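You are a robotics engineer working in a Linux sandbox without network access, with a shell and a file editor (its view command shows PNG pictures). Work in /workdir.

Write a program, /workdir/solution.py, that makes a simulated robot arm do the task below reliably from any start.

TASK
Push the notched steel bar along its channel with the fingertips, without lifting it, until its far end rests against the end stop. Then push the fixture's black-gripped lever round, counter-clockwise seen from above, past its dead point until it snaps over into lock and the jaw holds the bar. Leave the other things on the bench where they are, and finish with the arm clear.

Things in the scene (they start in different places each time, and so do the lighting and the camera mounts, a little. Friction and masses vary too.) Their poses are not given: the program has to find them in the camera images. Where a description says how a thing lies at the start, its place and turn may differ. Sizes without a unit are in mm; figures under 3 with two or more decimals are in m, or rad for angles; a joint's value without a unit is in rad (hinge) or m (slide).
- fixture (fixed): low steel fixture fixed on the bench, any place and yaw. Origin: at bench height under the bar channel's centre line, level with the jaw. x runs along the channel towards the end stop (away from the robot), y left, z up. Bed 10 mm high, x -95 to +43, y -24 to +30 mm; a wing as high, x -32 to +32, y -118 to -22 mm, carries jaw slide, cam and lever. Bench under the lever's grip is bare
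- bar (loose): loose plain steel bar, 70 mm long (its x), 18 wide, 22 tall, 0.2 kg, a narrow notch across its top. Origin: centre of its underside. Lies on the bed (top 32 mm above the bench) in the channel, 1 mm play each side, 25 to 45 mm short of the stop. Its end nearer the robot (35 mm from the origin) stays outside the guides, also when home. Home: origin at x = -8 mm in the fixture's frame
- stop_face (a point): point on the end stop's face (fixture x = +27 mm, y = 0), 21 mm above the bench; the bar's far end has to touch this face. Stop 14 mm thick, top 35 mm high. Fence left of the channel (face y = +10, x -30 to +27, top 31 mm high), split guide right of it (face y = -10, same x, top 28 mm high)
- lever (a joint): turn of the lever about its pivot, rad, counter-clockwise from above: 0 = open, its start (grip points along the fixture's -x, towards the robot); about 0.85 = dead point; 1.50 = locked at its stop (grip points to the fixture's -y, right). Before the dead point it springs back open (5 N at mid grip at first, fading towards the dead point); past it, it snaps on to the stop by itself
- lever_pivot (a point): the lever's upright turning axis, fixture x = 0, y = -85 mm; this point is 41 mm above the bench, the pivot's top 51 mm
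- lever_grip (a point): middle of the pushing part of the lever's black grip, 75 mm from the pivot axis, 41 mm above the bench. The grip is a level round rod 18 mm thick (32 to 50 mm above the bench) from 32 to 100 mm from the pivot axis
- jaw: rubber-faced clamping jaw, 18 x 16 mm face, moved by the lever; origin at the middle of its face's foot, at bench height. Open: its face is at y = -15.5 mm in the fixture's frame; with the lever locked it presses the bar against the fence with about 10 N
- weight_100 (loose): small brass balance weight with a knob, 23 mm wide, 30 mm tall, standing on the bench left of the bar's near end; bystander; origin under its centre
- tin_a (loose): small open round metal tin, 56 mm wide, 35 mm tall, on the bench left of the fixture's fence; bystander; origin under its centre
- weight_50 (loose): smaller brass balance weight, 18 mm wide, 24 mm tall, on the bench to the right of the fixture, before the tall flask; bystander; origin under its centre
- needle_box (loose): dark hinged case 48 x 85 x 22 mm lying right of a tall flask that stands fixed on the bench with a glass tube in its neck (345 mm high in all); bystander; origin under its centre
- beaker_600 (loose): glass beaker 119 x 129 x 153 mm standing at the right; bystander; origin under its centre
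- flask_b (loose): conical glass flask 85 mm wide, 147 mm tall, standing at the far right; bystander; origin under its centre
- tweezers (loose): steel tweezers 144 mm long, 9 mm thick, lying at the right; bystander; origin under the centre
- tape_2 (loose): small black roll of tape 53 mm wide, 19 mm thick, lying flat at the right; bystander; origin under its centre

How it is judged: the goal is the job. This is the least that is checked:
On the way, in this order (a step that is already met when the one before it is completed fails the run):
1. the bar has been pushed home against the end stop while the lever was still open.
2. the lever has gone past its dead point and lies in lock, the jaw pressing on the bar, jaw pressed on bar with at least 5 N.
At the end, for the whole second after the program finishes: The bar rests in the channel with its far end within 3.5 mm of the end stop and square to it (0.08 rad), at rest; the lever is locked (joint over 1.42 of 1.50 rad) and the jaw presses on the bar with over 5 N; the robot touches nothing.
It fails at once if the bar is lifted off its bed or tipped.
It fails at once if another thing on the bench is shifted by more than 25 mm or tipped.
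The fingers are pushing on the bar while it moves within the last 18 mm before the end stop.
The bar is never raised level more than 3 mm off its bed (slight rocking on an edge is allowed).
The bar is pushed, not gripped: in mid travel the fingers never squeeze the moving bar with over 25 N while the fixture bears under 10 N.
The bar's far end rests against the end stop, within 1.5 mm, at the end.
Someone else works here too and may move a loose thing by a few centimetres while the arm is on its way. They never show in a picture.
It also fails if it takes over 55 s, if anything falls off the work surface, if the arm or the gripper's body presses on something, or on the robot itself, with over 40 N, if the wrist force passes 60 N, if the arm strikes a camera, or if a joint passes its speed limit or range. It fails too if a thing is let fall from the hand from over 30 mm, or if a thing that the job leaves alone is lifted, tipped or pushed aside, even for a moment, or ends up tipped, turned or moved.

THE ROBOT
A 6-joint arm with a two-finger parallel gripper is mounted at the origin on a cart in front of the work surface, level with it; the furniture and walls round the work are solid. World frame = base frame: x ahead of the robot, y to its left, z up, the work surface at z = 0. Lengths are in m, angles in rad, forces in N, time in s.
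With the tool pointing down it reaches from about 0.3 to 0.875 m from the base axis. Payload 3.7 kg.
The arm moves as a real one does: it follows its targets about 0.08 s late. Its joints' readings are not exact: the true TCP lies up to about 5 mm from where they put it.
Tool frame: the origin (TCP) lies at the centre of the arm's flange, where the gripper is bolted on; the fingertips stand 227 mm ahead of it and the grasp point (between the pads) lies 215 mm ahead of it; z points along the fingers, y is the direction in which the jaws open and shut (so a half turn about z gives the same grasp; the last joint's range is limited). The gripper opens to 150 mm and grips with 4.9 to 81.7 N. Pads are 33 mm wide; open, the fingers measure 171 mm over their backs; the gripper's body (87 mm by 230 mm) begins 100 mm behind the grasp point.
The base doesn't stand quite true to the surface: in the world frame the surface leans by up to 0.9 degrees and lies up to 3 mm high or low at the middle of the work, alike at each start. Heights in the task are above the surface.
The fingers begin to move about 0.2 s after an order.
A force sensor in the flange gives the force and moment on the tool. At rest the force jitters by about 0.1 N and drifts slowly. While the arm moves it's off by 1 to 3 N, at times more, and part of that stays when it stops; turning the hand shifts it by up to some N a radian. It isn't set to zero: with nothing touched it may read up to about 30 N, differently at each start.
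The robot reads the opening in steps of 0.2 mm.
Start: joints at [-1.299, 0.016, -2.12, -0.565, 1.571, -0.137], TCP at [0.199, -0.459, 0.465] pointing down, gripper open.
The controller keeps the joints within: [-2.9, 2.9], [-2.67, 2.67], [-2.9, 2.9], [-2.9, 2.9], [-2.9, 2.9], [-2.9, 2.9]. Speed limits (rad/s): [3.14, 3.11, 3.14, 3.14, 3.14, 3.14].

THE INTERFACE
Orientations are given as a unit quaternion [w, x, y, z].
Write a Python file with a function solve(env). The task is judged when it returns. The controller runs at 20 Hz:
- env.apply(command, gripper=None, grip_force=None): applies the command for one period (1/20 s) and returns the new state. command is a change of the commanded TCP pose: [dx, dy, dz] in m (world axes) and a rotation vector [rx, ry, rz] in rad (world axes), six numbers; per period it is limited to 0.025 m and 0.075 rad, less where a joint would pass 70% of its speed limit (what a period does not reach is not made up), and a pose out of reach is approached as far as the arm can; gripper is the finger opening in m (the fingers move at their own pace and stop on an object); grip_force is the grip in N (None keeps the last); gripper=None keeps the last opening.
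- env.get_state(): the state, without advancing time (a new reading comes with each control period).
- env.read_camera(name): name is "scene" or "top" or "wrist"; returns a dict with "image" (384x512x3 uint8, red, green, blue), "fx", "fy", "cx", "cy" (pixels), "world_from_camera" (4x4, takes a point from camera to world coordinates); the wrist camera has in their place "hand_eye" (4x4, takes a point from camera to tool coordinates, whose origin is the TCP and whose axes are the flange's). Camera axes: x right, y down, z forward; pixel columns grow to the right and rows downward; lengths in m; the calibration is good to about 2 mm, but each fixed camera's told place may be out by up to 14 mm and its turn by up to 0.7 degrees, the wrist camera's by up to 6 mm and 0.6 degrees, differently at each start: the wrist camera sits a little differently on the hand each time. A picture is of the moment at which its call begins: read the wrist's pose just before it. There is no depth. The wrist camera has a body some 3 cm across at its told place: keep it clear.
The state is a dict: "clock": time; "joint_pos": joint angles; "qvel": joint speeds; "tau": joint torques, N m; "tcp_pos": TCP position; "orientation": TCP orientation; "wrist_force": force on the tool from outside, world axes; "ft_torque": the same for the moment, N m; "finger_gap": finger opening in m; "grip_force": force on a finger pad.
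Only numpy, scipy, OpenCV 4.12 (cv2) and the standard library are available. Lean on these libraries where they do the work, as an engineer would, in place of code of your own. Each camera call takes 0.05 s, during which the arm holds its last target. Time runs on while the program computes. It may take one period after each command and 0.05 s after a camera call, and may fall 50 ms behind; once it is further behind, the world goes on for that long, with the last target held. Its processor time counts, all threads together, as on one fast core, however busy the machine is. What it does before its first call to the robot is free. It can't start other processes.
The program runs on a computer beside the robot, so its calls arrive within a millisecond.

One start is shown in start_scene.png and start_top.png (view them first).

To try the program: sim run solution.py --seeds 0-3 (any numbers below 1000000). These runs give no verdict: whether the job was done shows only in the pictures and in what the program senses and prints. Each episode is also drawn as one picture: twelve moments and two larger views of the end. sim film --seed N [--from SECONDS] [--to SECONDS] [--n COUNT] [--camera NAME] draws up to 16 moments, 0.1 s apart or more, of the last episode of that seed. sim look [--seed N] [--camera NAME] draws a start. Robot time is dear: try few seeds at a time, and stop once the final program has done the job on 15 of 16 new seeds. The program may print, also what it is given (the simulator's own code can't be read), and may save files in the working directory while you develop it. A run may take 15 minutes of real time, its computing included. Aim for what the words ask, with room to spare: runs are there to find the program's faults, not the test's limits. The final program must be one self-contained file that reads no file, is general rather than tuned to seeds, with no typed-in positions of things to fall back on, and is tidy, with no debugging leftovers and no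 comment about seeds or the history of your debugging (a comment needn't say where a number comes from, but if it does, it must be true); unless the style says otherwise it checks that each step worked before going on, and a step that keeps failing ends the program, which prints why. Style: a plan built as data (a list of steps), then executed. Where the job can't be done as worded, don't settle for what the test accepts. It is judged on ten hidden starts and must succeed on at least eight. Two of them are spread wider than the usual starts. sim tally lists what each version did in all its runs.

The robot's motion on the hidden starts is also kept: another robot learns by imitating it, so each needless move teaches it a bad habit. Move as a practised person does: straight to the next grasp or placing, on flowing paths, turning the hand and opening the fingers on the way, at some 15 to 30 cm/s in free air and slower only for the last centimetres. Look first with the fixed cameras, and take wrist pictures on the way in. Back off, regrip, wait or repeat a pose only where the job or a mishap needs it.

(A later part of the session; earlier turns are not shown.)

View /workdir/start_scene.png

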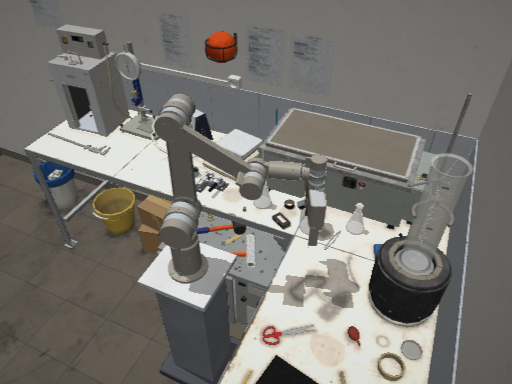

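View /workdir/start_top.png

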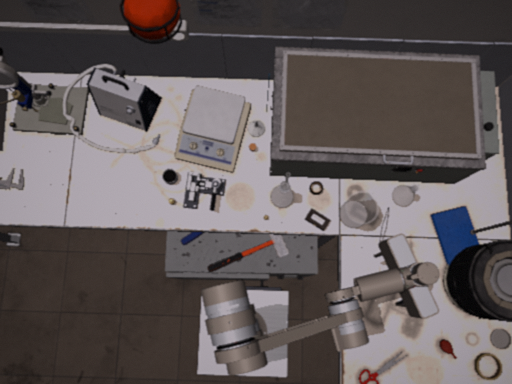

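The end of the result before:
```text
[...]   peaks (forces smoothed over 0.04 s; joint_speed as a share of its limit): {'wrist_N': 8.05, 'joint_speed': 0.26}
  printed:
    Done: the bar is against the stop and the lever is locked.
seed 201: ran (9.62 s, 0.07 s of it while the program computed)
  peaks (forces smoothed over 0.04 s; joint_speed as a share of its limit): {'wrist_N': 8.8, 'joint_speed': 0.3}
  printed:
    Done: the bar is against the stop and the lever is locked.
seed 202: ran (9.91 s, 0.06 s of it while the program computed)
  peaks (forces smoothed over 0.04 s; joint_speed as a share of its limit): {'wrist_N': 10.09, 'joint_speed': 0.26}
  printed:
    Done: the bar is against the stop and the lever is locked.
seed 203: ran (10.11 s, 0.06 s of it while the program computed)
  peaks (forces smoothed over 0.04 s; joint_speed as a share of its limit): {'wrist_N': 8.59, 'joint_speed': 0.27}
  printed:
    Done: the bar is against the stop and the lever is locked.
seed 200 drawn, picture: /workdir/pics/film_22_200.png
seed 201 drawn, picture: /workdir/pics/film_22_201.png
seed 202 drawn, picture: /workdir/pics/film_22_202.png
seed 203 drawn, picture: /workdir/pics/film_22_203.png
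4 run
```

```bash
cd /workdir; cat > dev/ends.py <<'E'
import sys,glob,subprocess,cv2,numpy as np,os
rows=[]
for s in sys.argv[1:]:
    f=sorted(glob.glob(f'pics/film_*_{s}.png'),key=os.path.getmtime)[-1]; im=cv2.imread(f)
    p=subprocess.run(['sim','look','--seed',s,'--camera','top'],capture_output=True,text=True).stdout.split()[-1]
    st=cv2.resize(cv2.imread(p),(600,450),interpolation=cv2.INTER_CUBIC); os.remove(p)
    w=cv2.resize(im[675:675+330,170:470],None,fx=1.4,fy=1.4,interpolation=cv2.INTER_CUBIC)[:450]; cv2.putText(w,s,(3,20),0,.7,(0,0,255),2)
    c=lambda a:cv2.resize(a[150:300,110:400],None,fx=2.6,fy=3,interpolation=cv2.INTER_CUBIC)
    rows.append(np.hstack([w,c(st),c(im[675:,600:])]))
cv2.imwrite('dev/t.png',np.vstack(rows))
E
python3 dev/ends.py 200 201 202 203
```

View /workdir/dev/t.png

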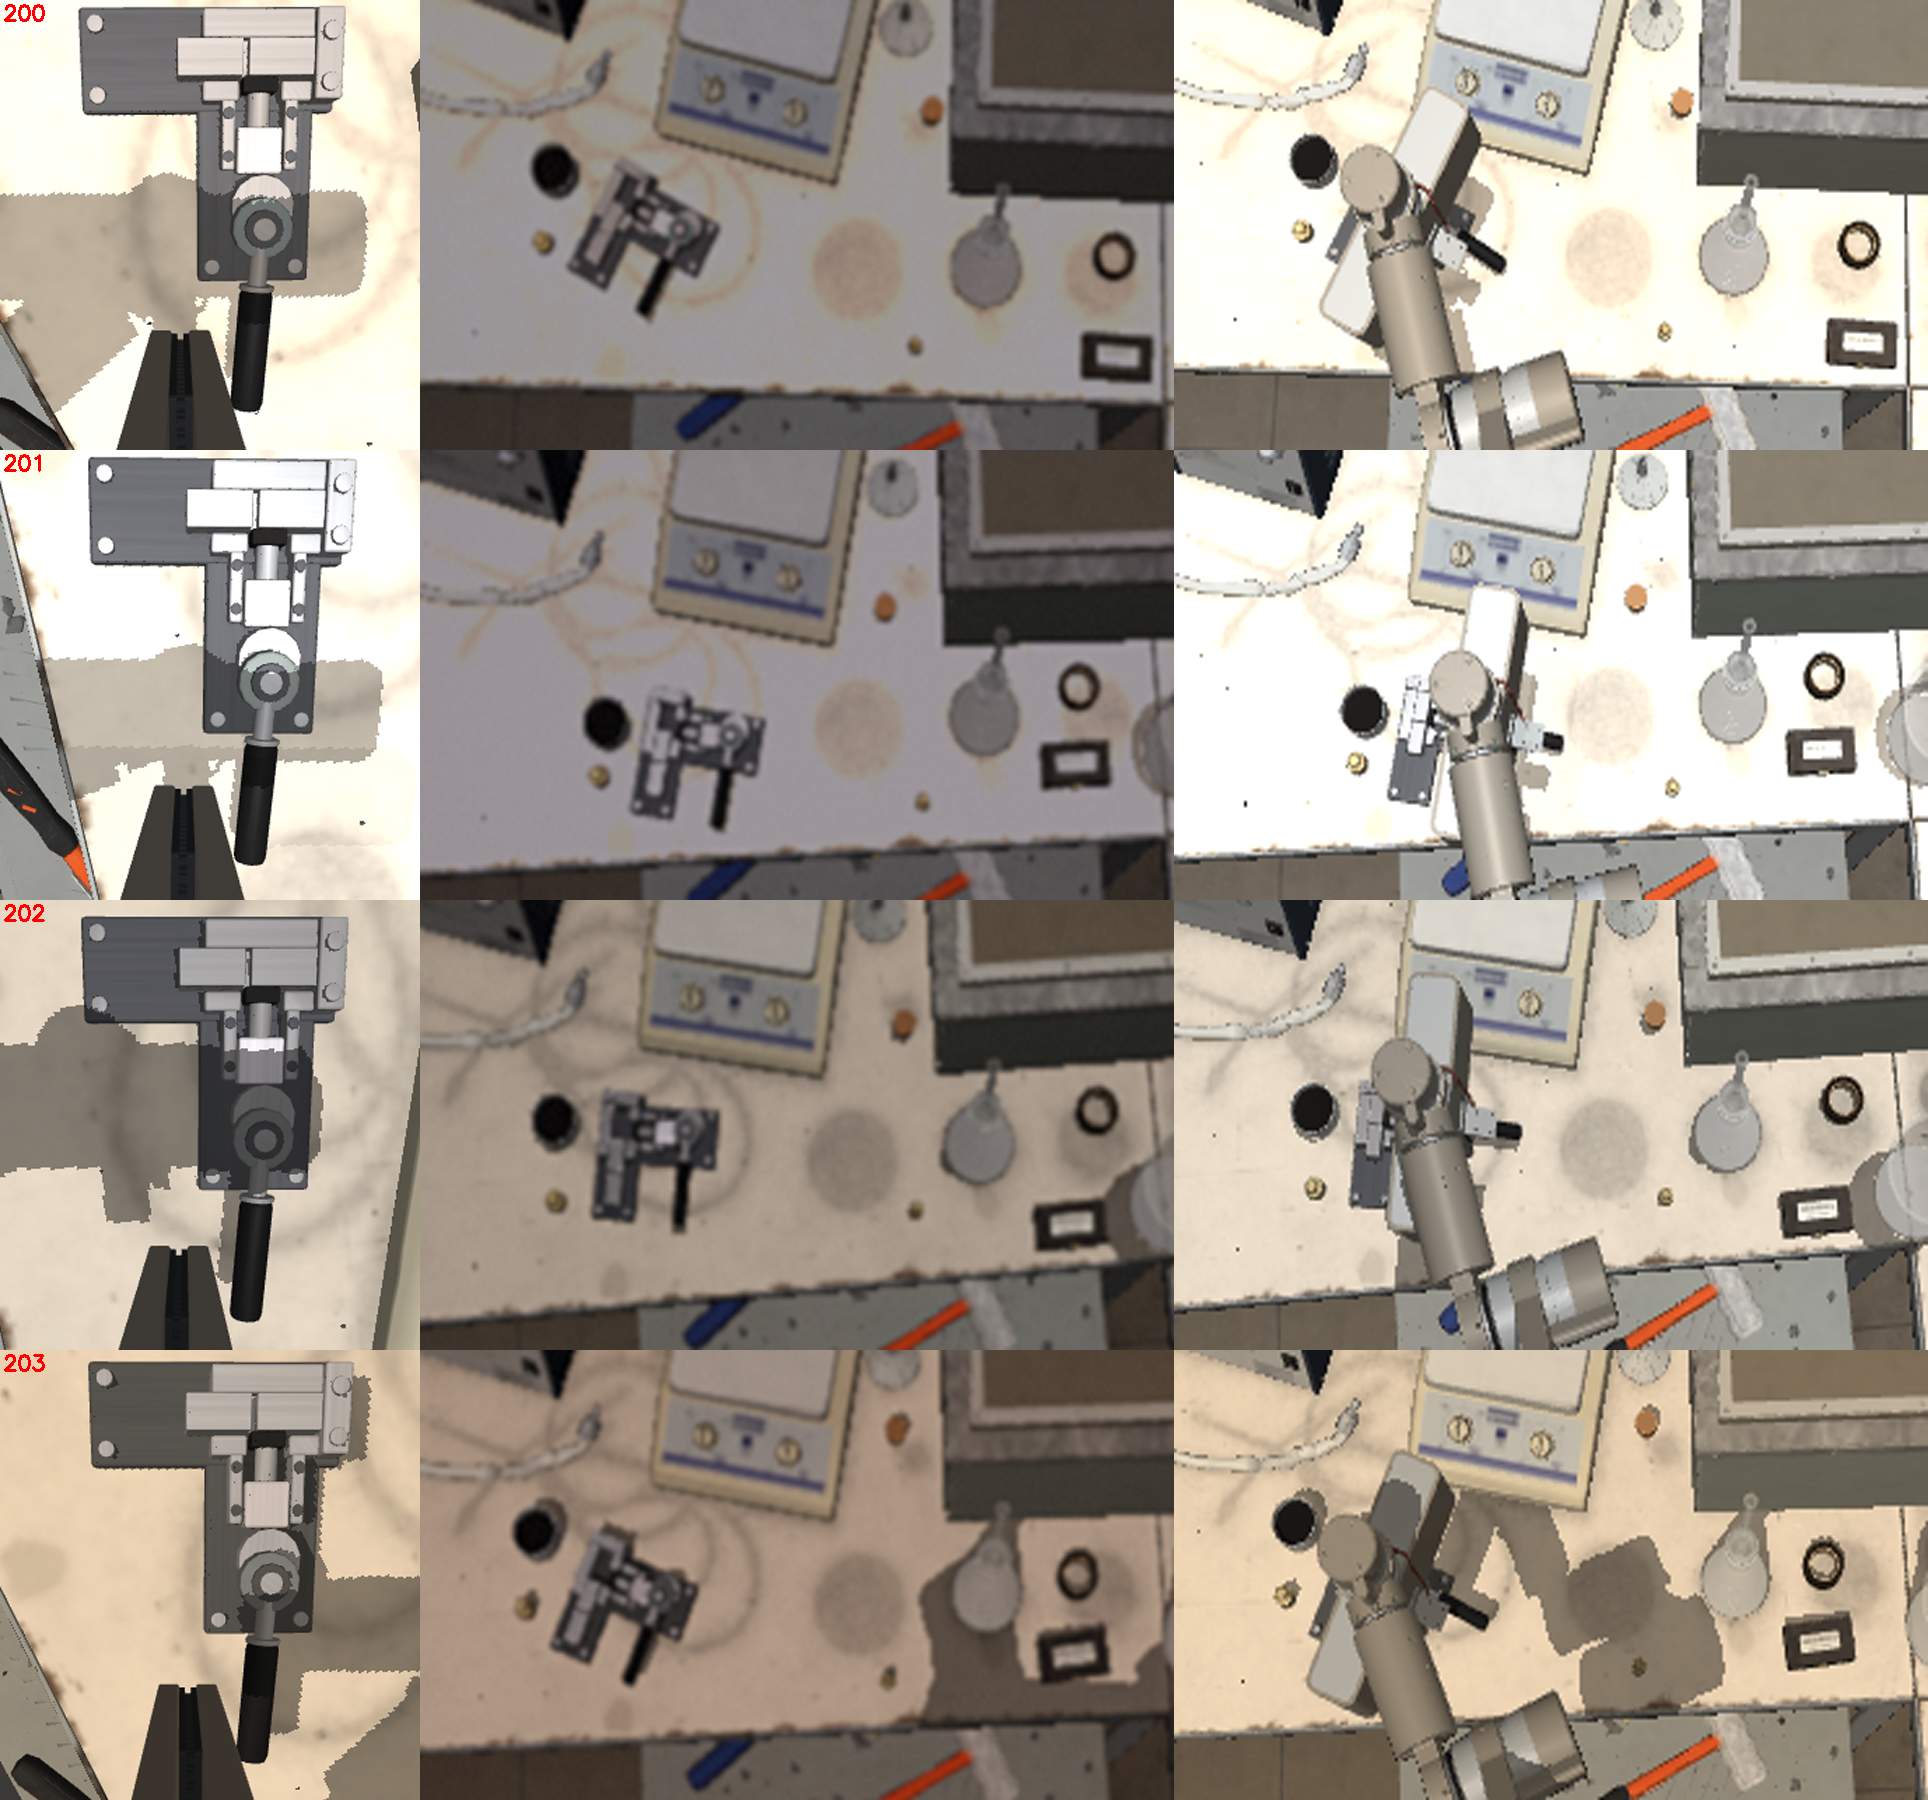

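```bash
cd /workdir; sim film --seed 201 --from 5.5 --to 8.2 --n 4 --camera top; sim film --seed 201 --from 5.5 --to 8.2 --n 4 --camera scene; ls -t pics | head -3
```

```text
picture: /workdir/pics/part_0_201.png
picture: /workdir/pics/part_1_201.png
part_1_201.png
part_0_201.png
film_22_203.png
```

```bash
cd /workdir; python3 -c "
import cv2,numpy as np
o=[]
for f,(x0,x1,y0,y1) in (('pics/part_0_201.png',(.22,.62,.3,.75)),('pics/part_1_201.png',(.27,.6,.2,.57))):
    im=cv2.imread(f); H,W=im.shape[:2]; print(im.shape); n=2 if H/W>.5 else 4; w=W//n; h=w*3//4
    t=[im[r*h:(r+1)*h,c*w:(c+1)*w] for r in range(H//h) for c in range(n)]
    o.append(np.hstack([cv2.resize(a[int(y0*h):int(y1*h),int(x0*w):int(x1*w)],(900,760),interpolation=cv2.INTER_CUBIC) for a in (t[0],t[2])]))
cv2.imwrite('dev/t.png',np.vstack(o))"
```

View /workdir/dev/t.png

```text
(900, 1200, 3)
(900, 1200, 3)
```

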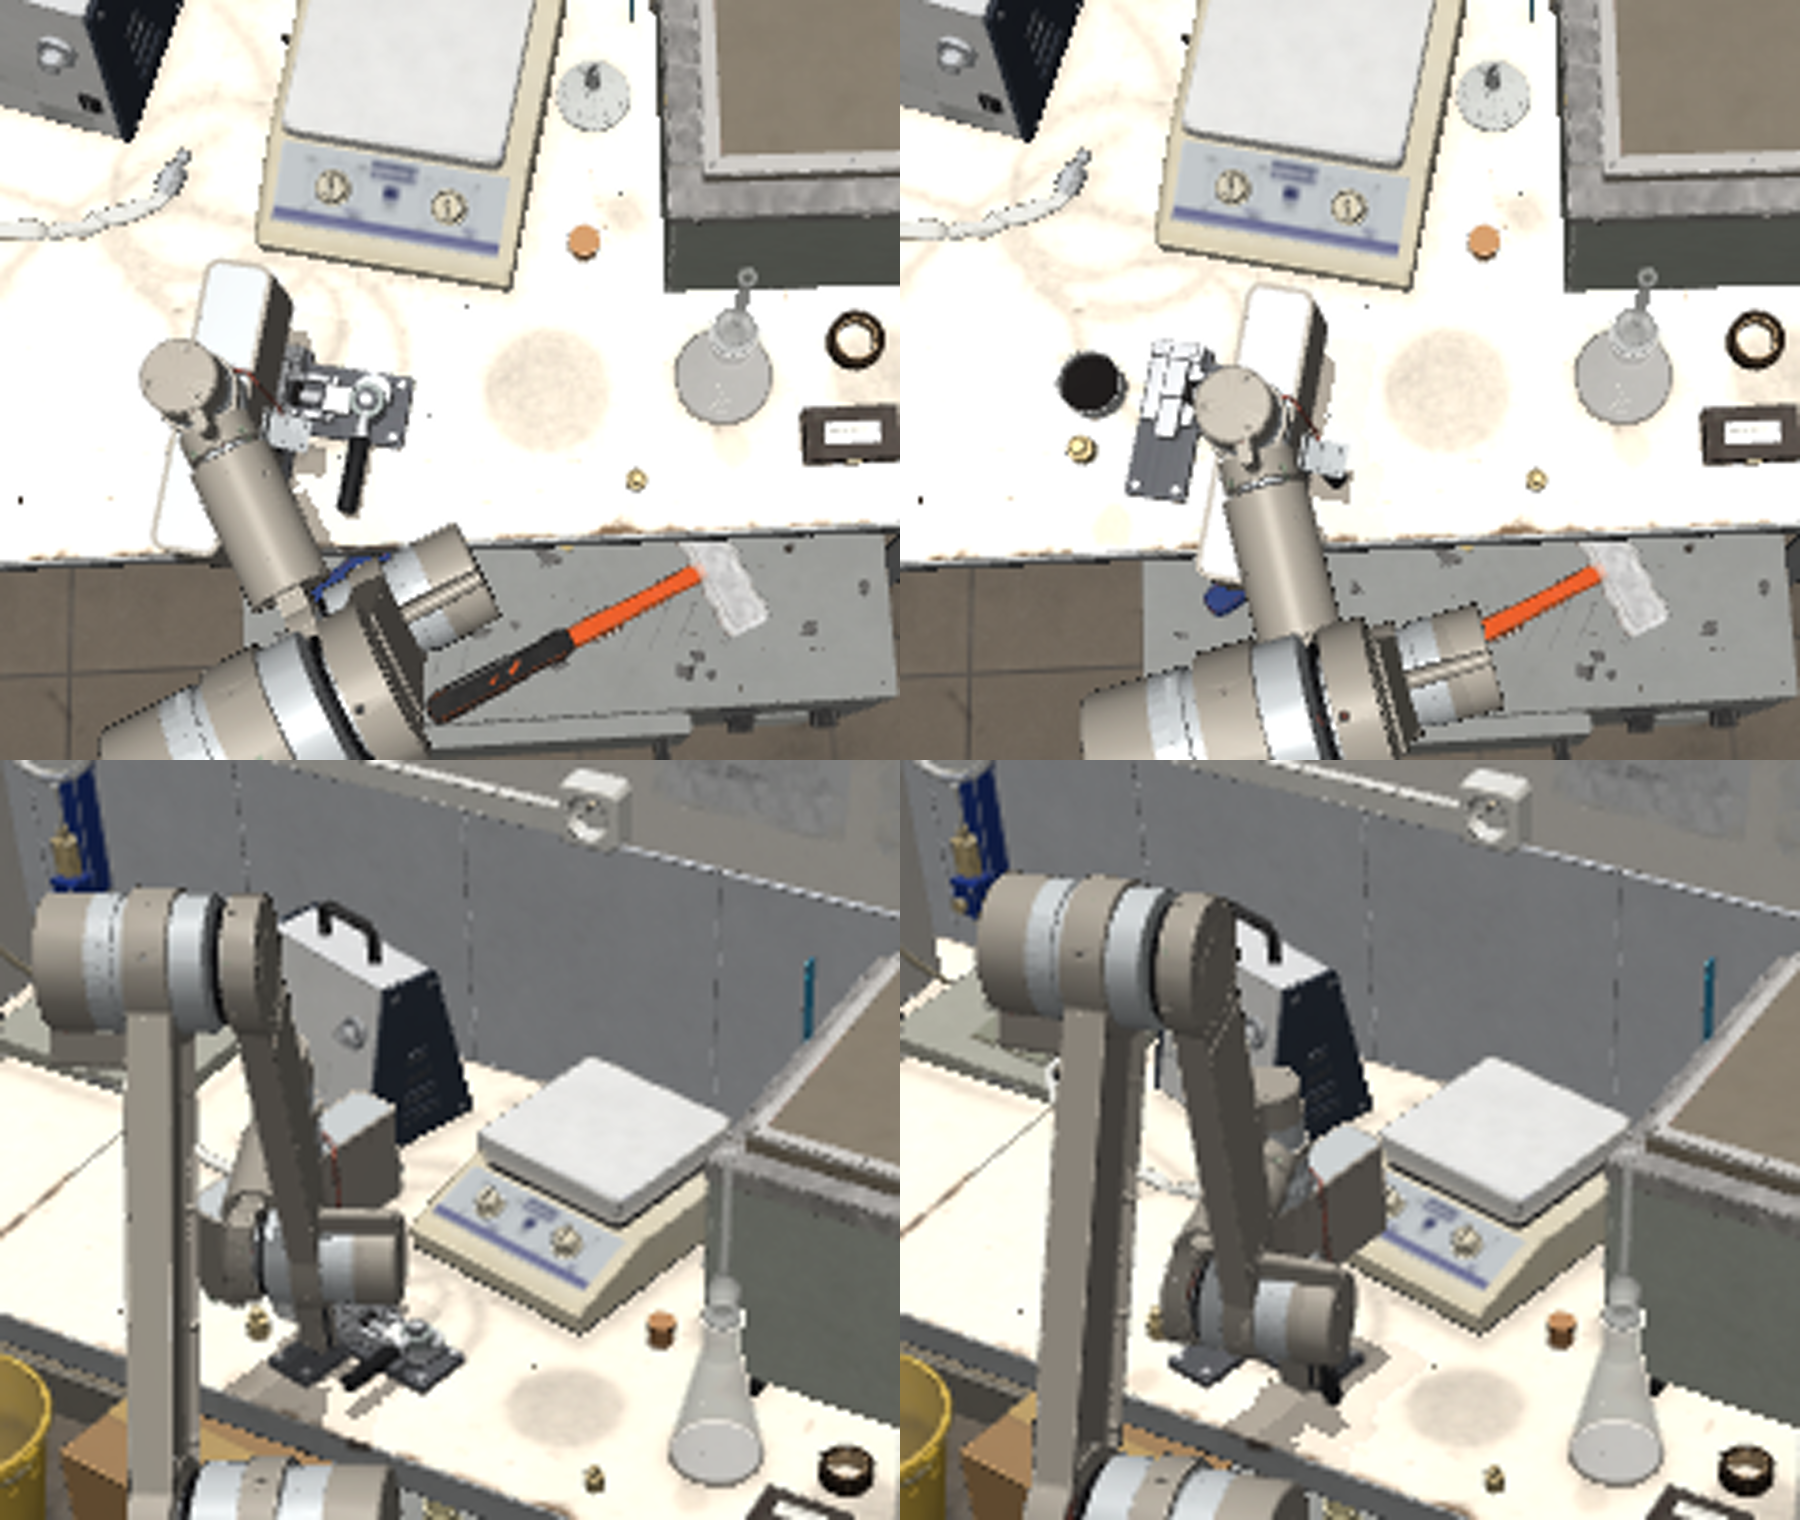

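```bash
cd /workdir; sim run solution.py --seeds 149,119,111,146 | grep -v drawn; python3 dev/ends.py 149 119 111 146
```

View /workdir/dev/t.png

```text
seed 149: ran (9.25 s, 0.05 s of it while the program computed)
  peaks (forces smoothed over 0.04 s; joint_speed as a share of its limit): {'wrist_N': 9.92, 'joint_speed': 0.37}
  printed:
    Done: the bar is against the stop and the lever is locked.
seed 119: ran (9.82 s, 0.07 s of it while the program computed)
  peaks (forces smoothed over 0.04 s; joint_speed as a share of its limit): {'wrist_N': 8.29, 'joint_speed': 0.32}
  printed:
    Done: the bar is against the stop and the lever is locked.
seed 111: ran (9.76 s, 0.06 s of it while the program computed)
  peaks (forces smoothed over 0.04 s; joint_speed as a share of its limit): {'wrist_N': 11.05, 'joint_speed': 0.26}
  printed:
    Done: the bar is against the stop and the lever is locked.
seed 146: ran (9.85 s)
  peaks (forces smoothed over 0.04 s; joint_speed as a share of its limit): {'wrist_N': 8.63, 'joint_speed': 0.26}
  printed:
    Done: the bar is against the stop and the lever is locked.
4 run
```

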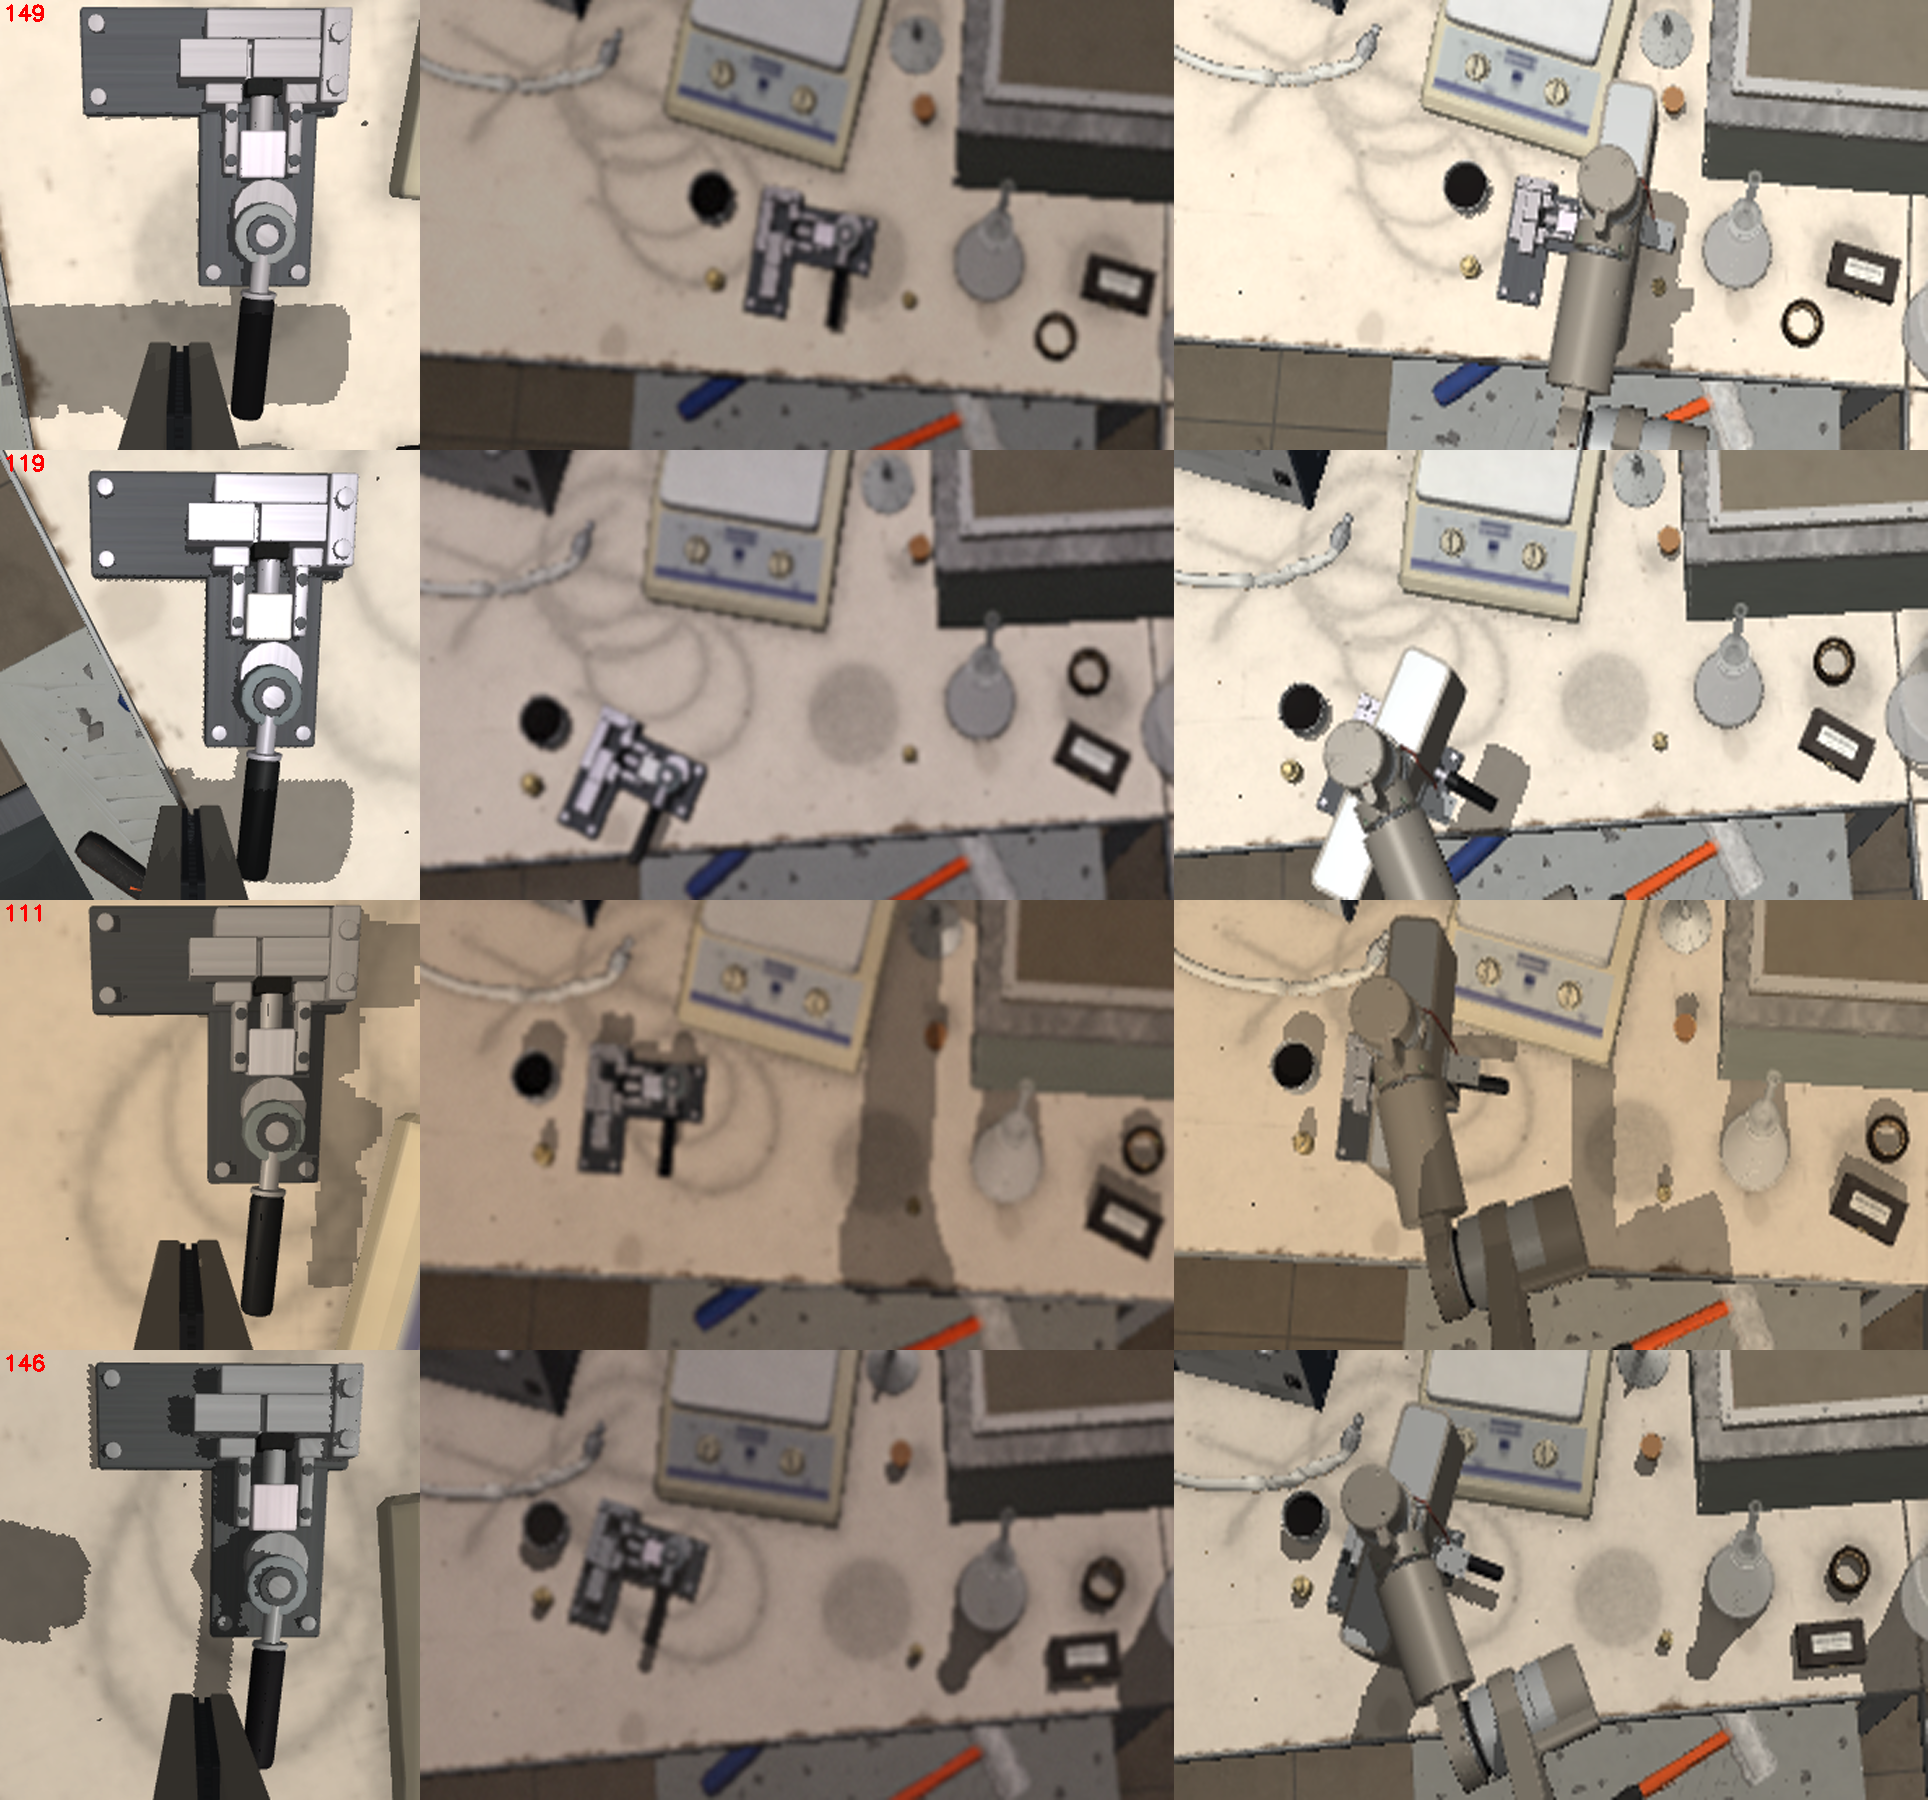

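```bash
cd /workdir; sim run solution.py --seeds 5001-5004 | grep -v drawn; python3 dev/ends.py 5001 5002 5003 5004
```

View /workdir/dev/t.png

```text
seed 5001: ran (9.63 s, 0.08 s of it while the program computed)
  peaks (forces smoothed over 0.04 s; joint_speed as a share of its limit): {'wrist_N': 12.39, 'joint_speed': 0.27}
  printed:
    Done: the bar is against the stop and the lever is locked.
seed 5002: ran (10.25 s)
  peaks (forces smoothed over 0.04 s; joint_speed as a share of its limit): {'wrist_N': 7.4, 'joint_speed': 0.27}
  printed:
    Done: the bar is against the stop and the lever is locked.
seed 5003: ran (9.69 s, 0.09 s of it while the program computed)
  peaks (forces smoothed over 0.04 s; joint_speed as a share of its limit): {'wrist_N': 8.99, 'joint_speed': 0.33}
  printed:
    Done: the bar is against the stop and the lever is locked.
seed 5004: ran (10.02 s, 0.07 s of it while the program computed)
  peaks (forces smoothed over 0.04 s; joint_speed as a share of its limit): {'wrist_N': 11.74, 'joint_speed': 0.26}
  printed:
    Done: the bar is against the stop and the lever is locked.
4 run
```

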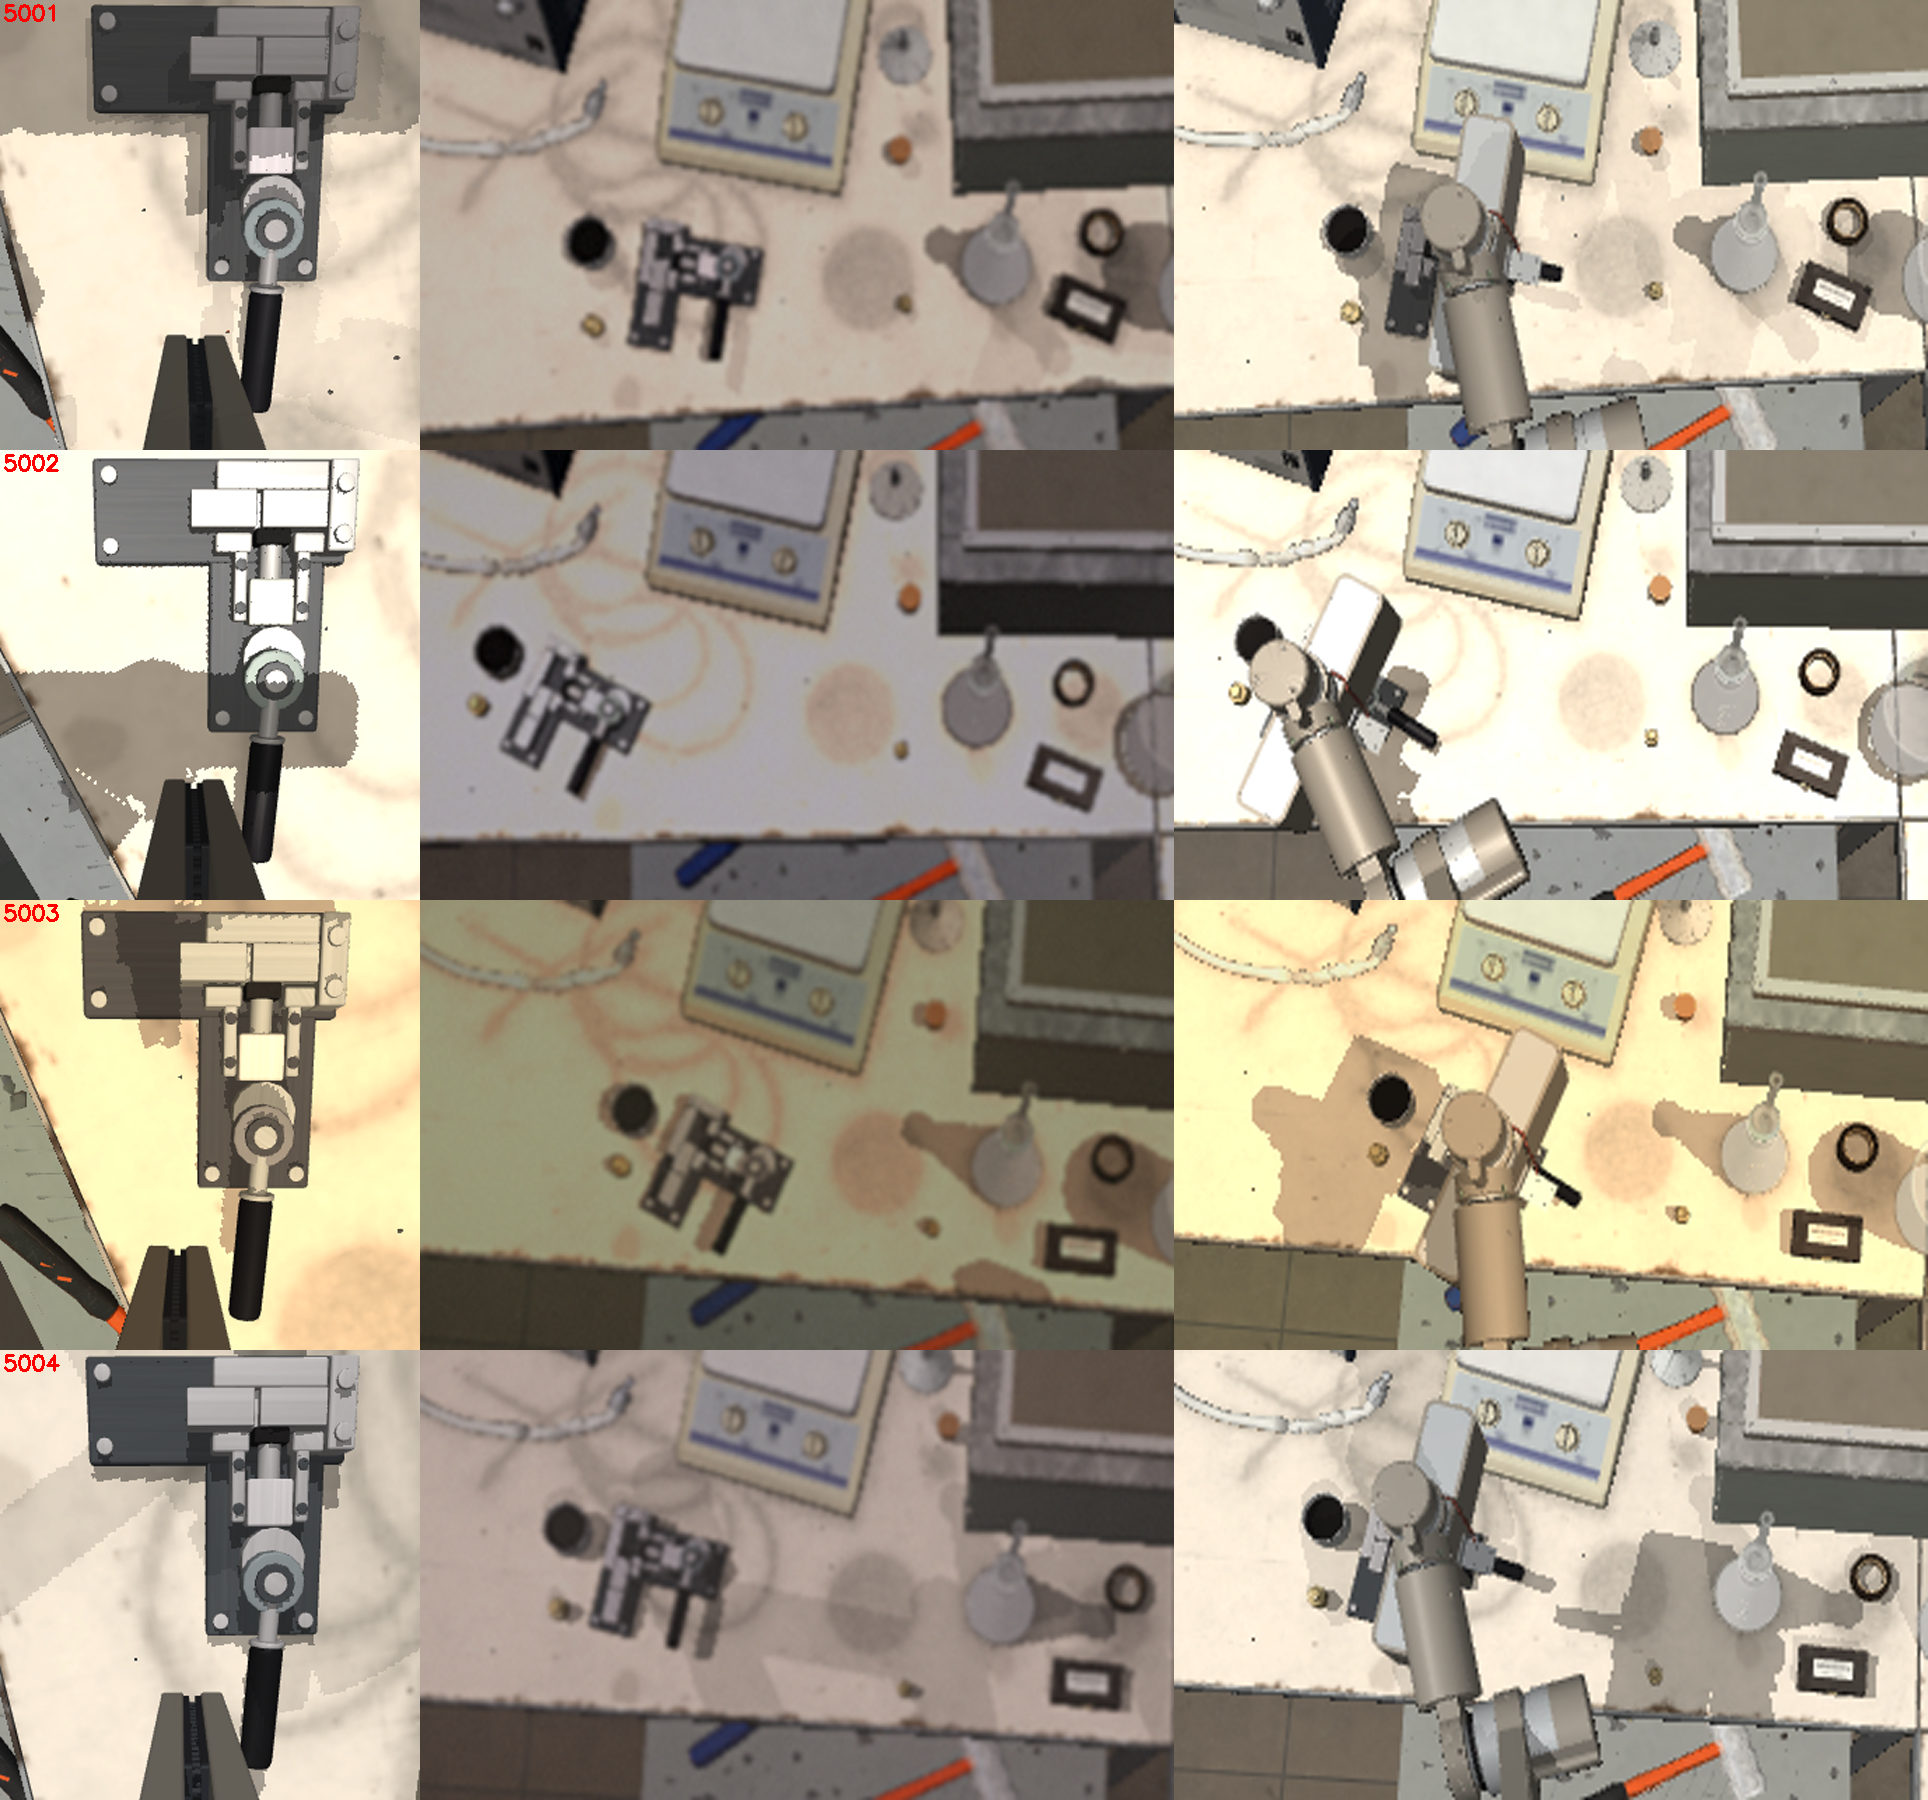

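```bash
cd /workdir; sim run solution.py --seeds 77001-77004 | grep -v drawn; python3 dev/ends.py 77001 77002 77003 77004; sim tally solution.py; sim tally | tail -30; awk 'length>100' solution.py; python3 -m pyflakes solution.py 2>&1 | head
```

View /workdir/dev/t.png

```text
seed 77001: ran (9.72 s, 0.12 s of it while the program computed)
  peaks (forces smoothed over 0.04 s; joint_speed as a share of its limit): {'wrist_N': 11.47, 'joint_speed': 0.32}
  printed:
    Done: the bar is against the stop and the lever is locked.
seed 77002: ran (9.91 s, 0.06 s of it while the program computed)
  peaks (forces smoothed over 0.04 s; joint_speed as a share of its limit): {'wrist_N': 7.22, 'joint_speed': 0.26}
  printed:
    Done: the bar is against the stop and the lever is locked.
seed 77003: ran (9.96 s, 0.06 s of it while the program computed)
  peaks (forces smoothed over 0.04 s; joint_speed as a share of its limit): {'wrist_N': 8.27, 'joint_speed': 0.3}
  printed:
    Done: the bar is against the stop and the lever is locked.
seed 77004: ran (9.71 s, 0.06 s of it while the program computed)
  peaks (forces smoothed over 0.04 s; joint_speed as a share of its limit): {'wrist_N': 9.08, 'joint_speed': 0.31}
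  printed:
    Done: the bar is against the stop and the lever is locked.
4 run
version 1, dev/dump.py: 8 runs, on seeds 0-7; peak wrist force 0 N, highest fall 0 mm, largest shift of a thing to be left alone 0 mm
version 2, dev/ex1.py: 1 runs, on seeds 2; peak wrist force 1 N, highest fall 0 mm, largest shift of a thing to be left alone 0 mm
version 3, dev/run.py: 2 runs, on seeds 0-1; peak wrist force 24 N, highest fall 4 mm, largest shift of a thing to be left alone 0 mm
version 4, dev/run.py: 4 runs, on seeds 0,2-4; peak wrist force 10 N, highest fall 0 mm, largest shift of a thing to be left alone 0 mm
version 5, dev/runf.py: 3 runs, on seeds 139,141,151; peak wrist force 18 N, highest fall 0 mm, largest shift of a thing to be left alone 0 mm
version 6, solution.py as it stands: 16 runs, on seeds 111,119,146,149,200-203,5001-5004,77001-77004; peak wrist force 12 N, highest fall 0 mm, largest shift of a thing to be left alone 0 mm
version 1, dev/dump.py: 8 runs, on seeds 0-7; peak wrist force 0 N, highest fall 0 mm, largest shift of a thing to be left alone 0 mm
version 2, dev/ex1.py: 1 runs, on seeds 2; peak wrist force 1 N, highest fall 0 mm, largest shift of a thing to be left alone 0 mm
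version 3, dev/run.py: 2 runs, on seeds 0-1; peak wrist force 24 N, highest fall 4 mm, largest shift of a thing to be left alone 0 mm
version 4, dev/run.py: 4 runs, on seeds 0,2-4; peak wrist force 10 N, highest fall 0 mm, largest shift of a thing to be left alone 0 mm
version 5, dev/runf.py: 3 runs, on seeds 139,141,151; peak wrist force 18 N, highest fall 0 mm, largest shift of a thing to be left alone 0 mm
version 6, solution.py as it stands: 16 runs, on seeds 111,119,146,149,200-203,5001-5004,77001-77004; peak wrist force 12 N, highest fall 0 mm, largest shift of a thing to be left alone 0 mm
```

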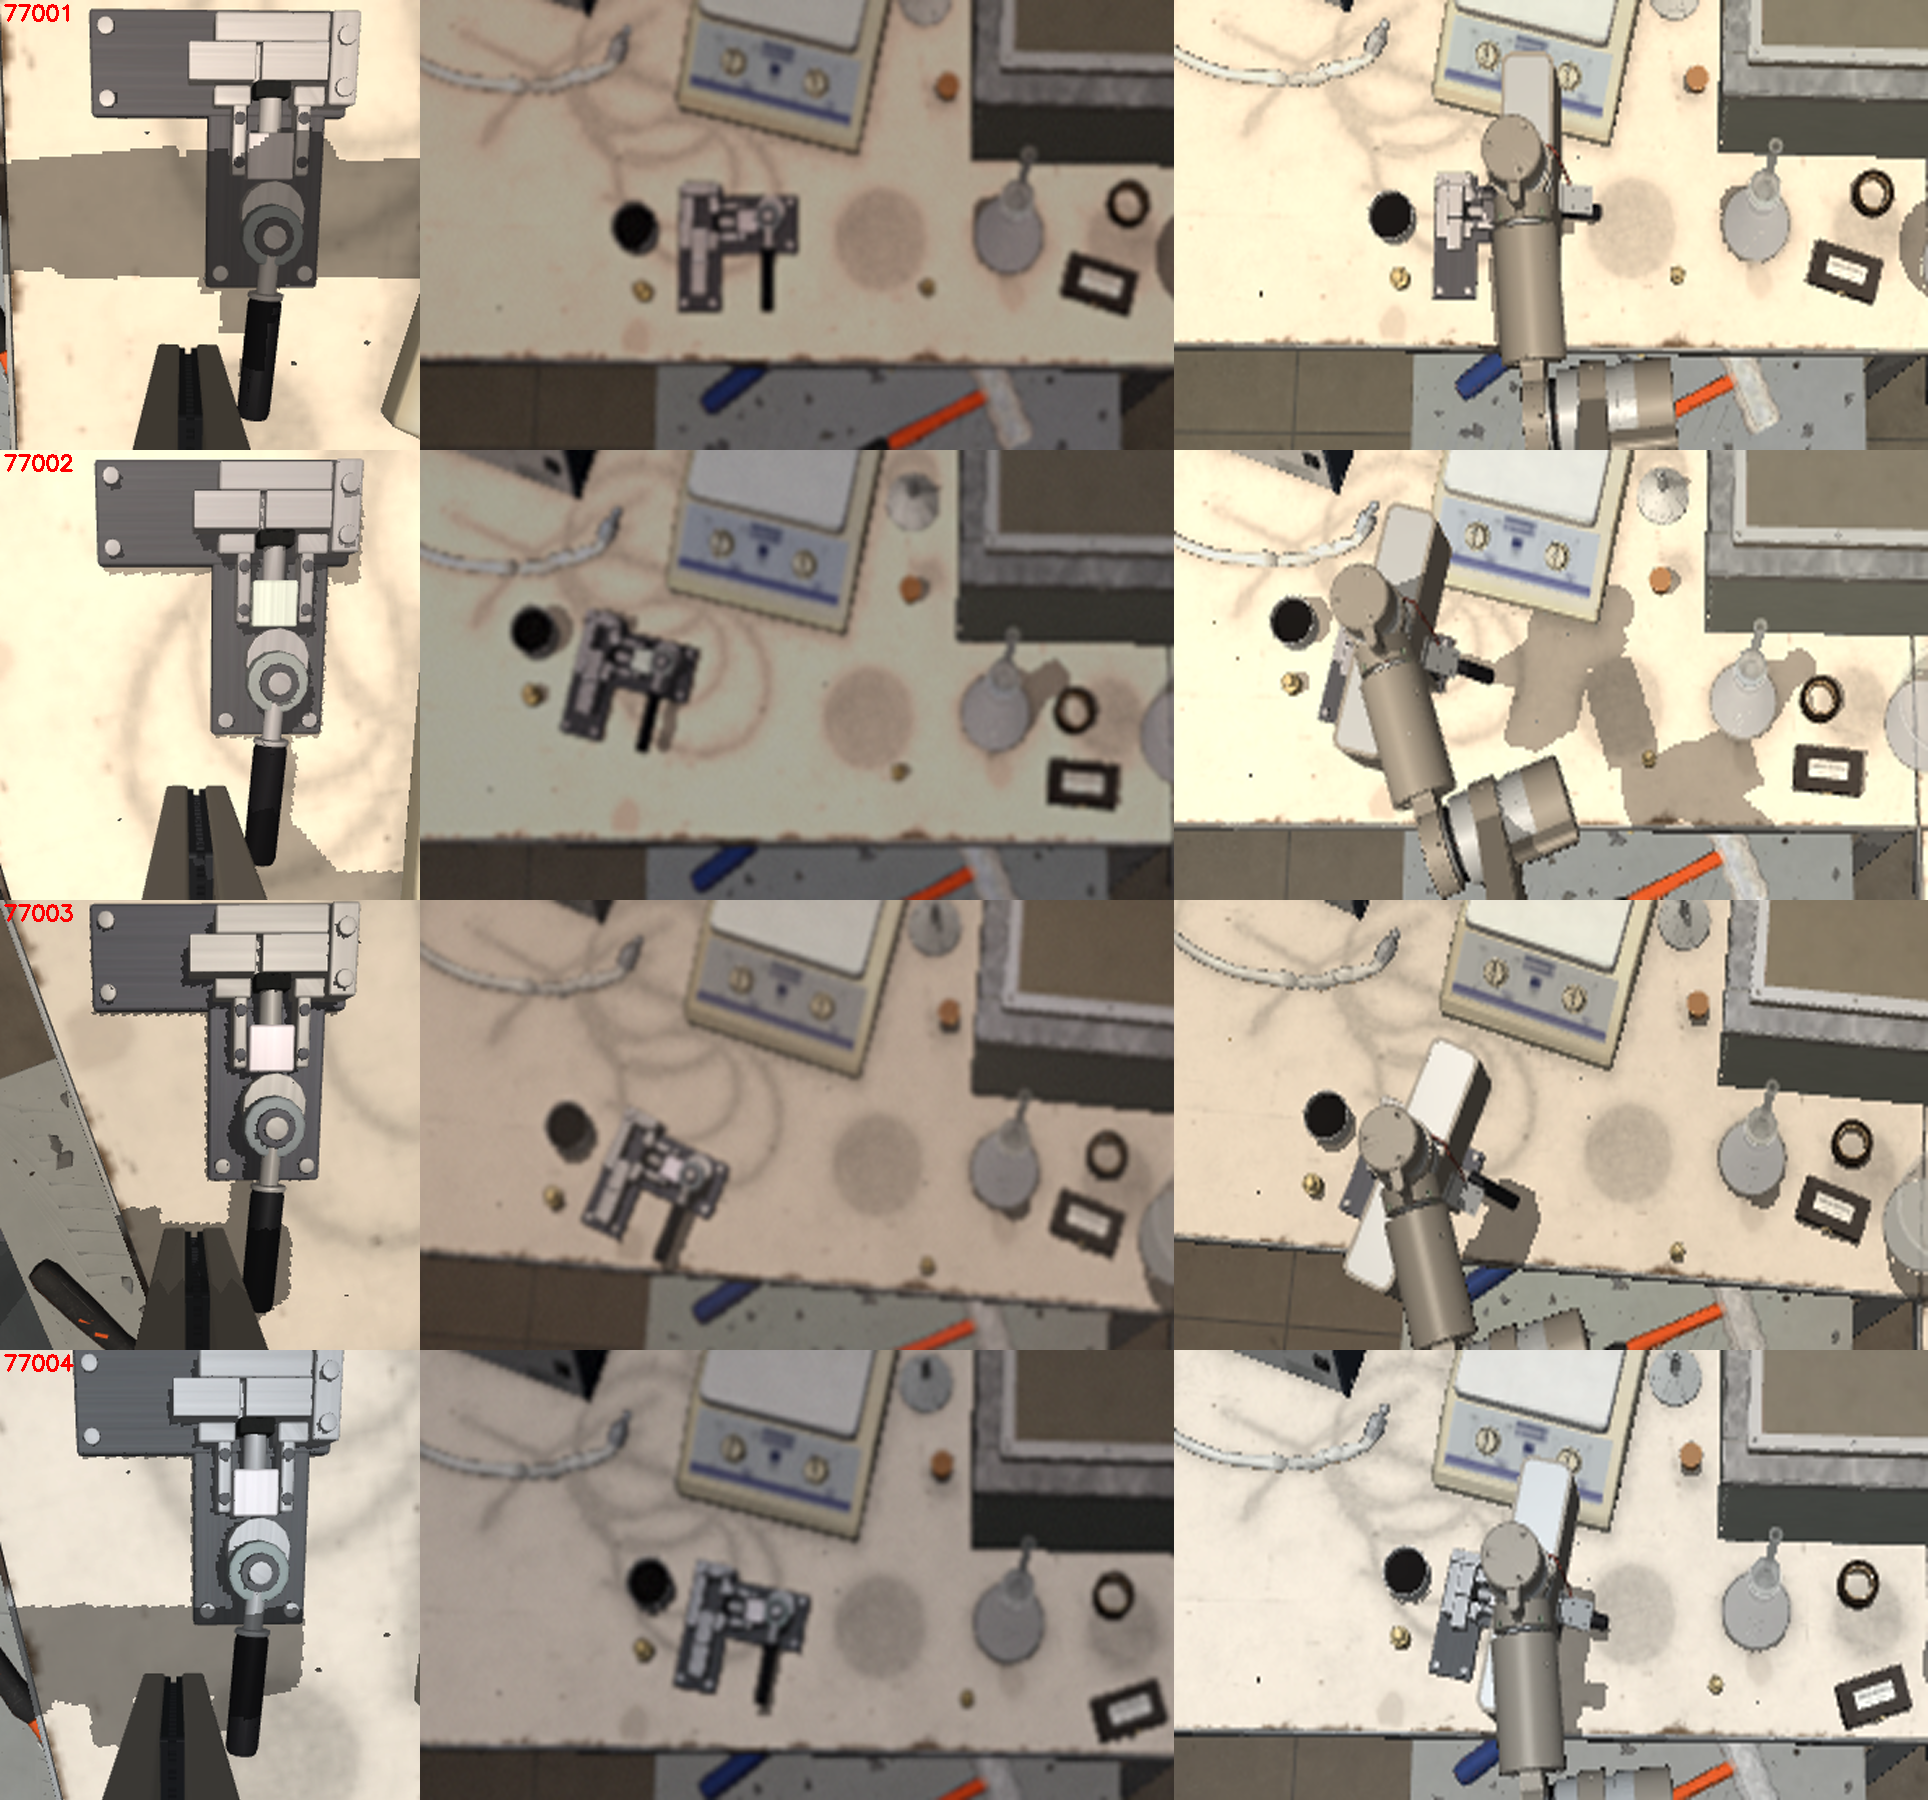

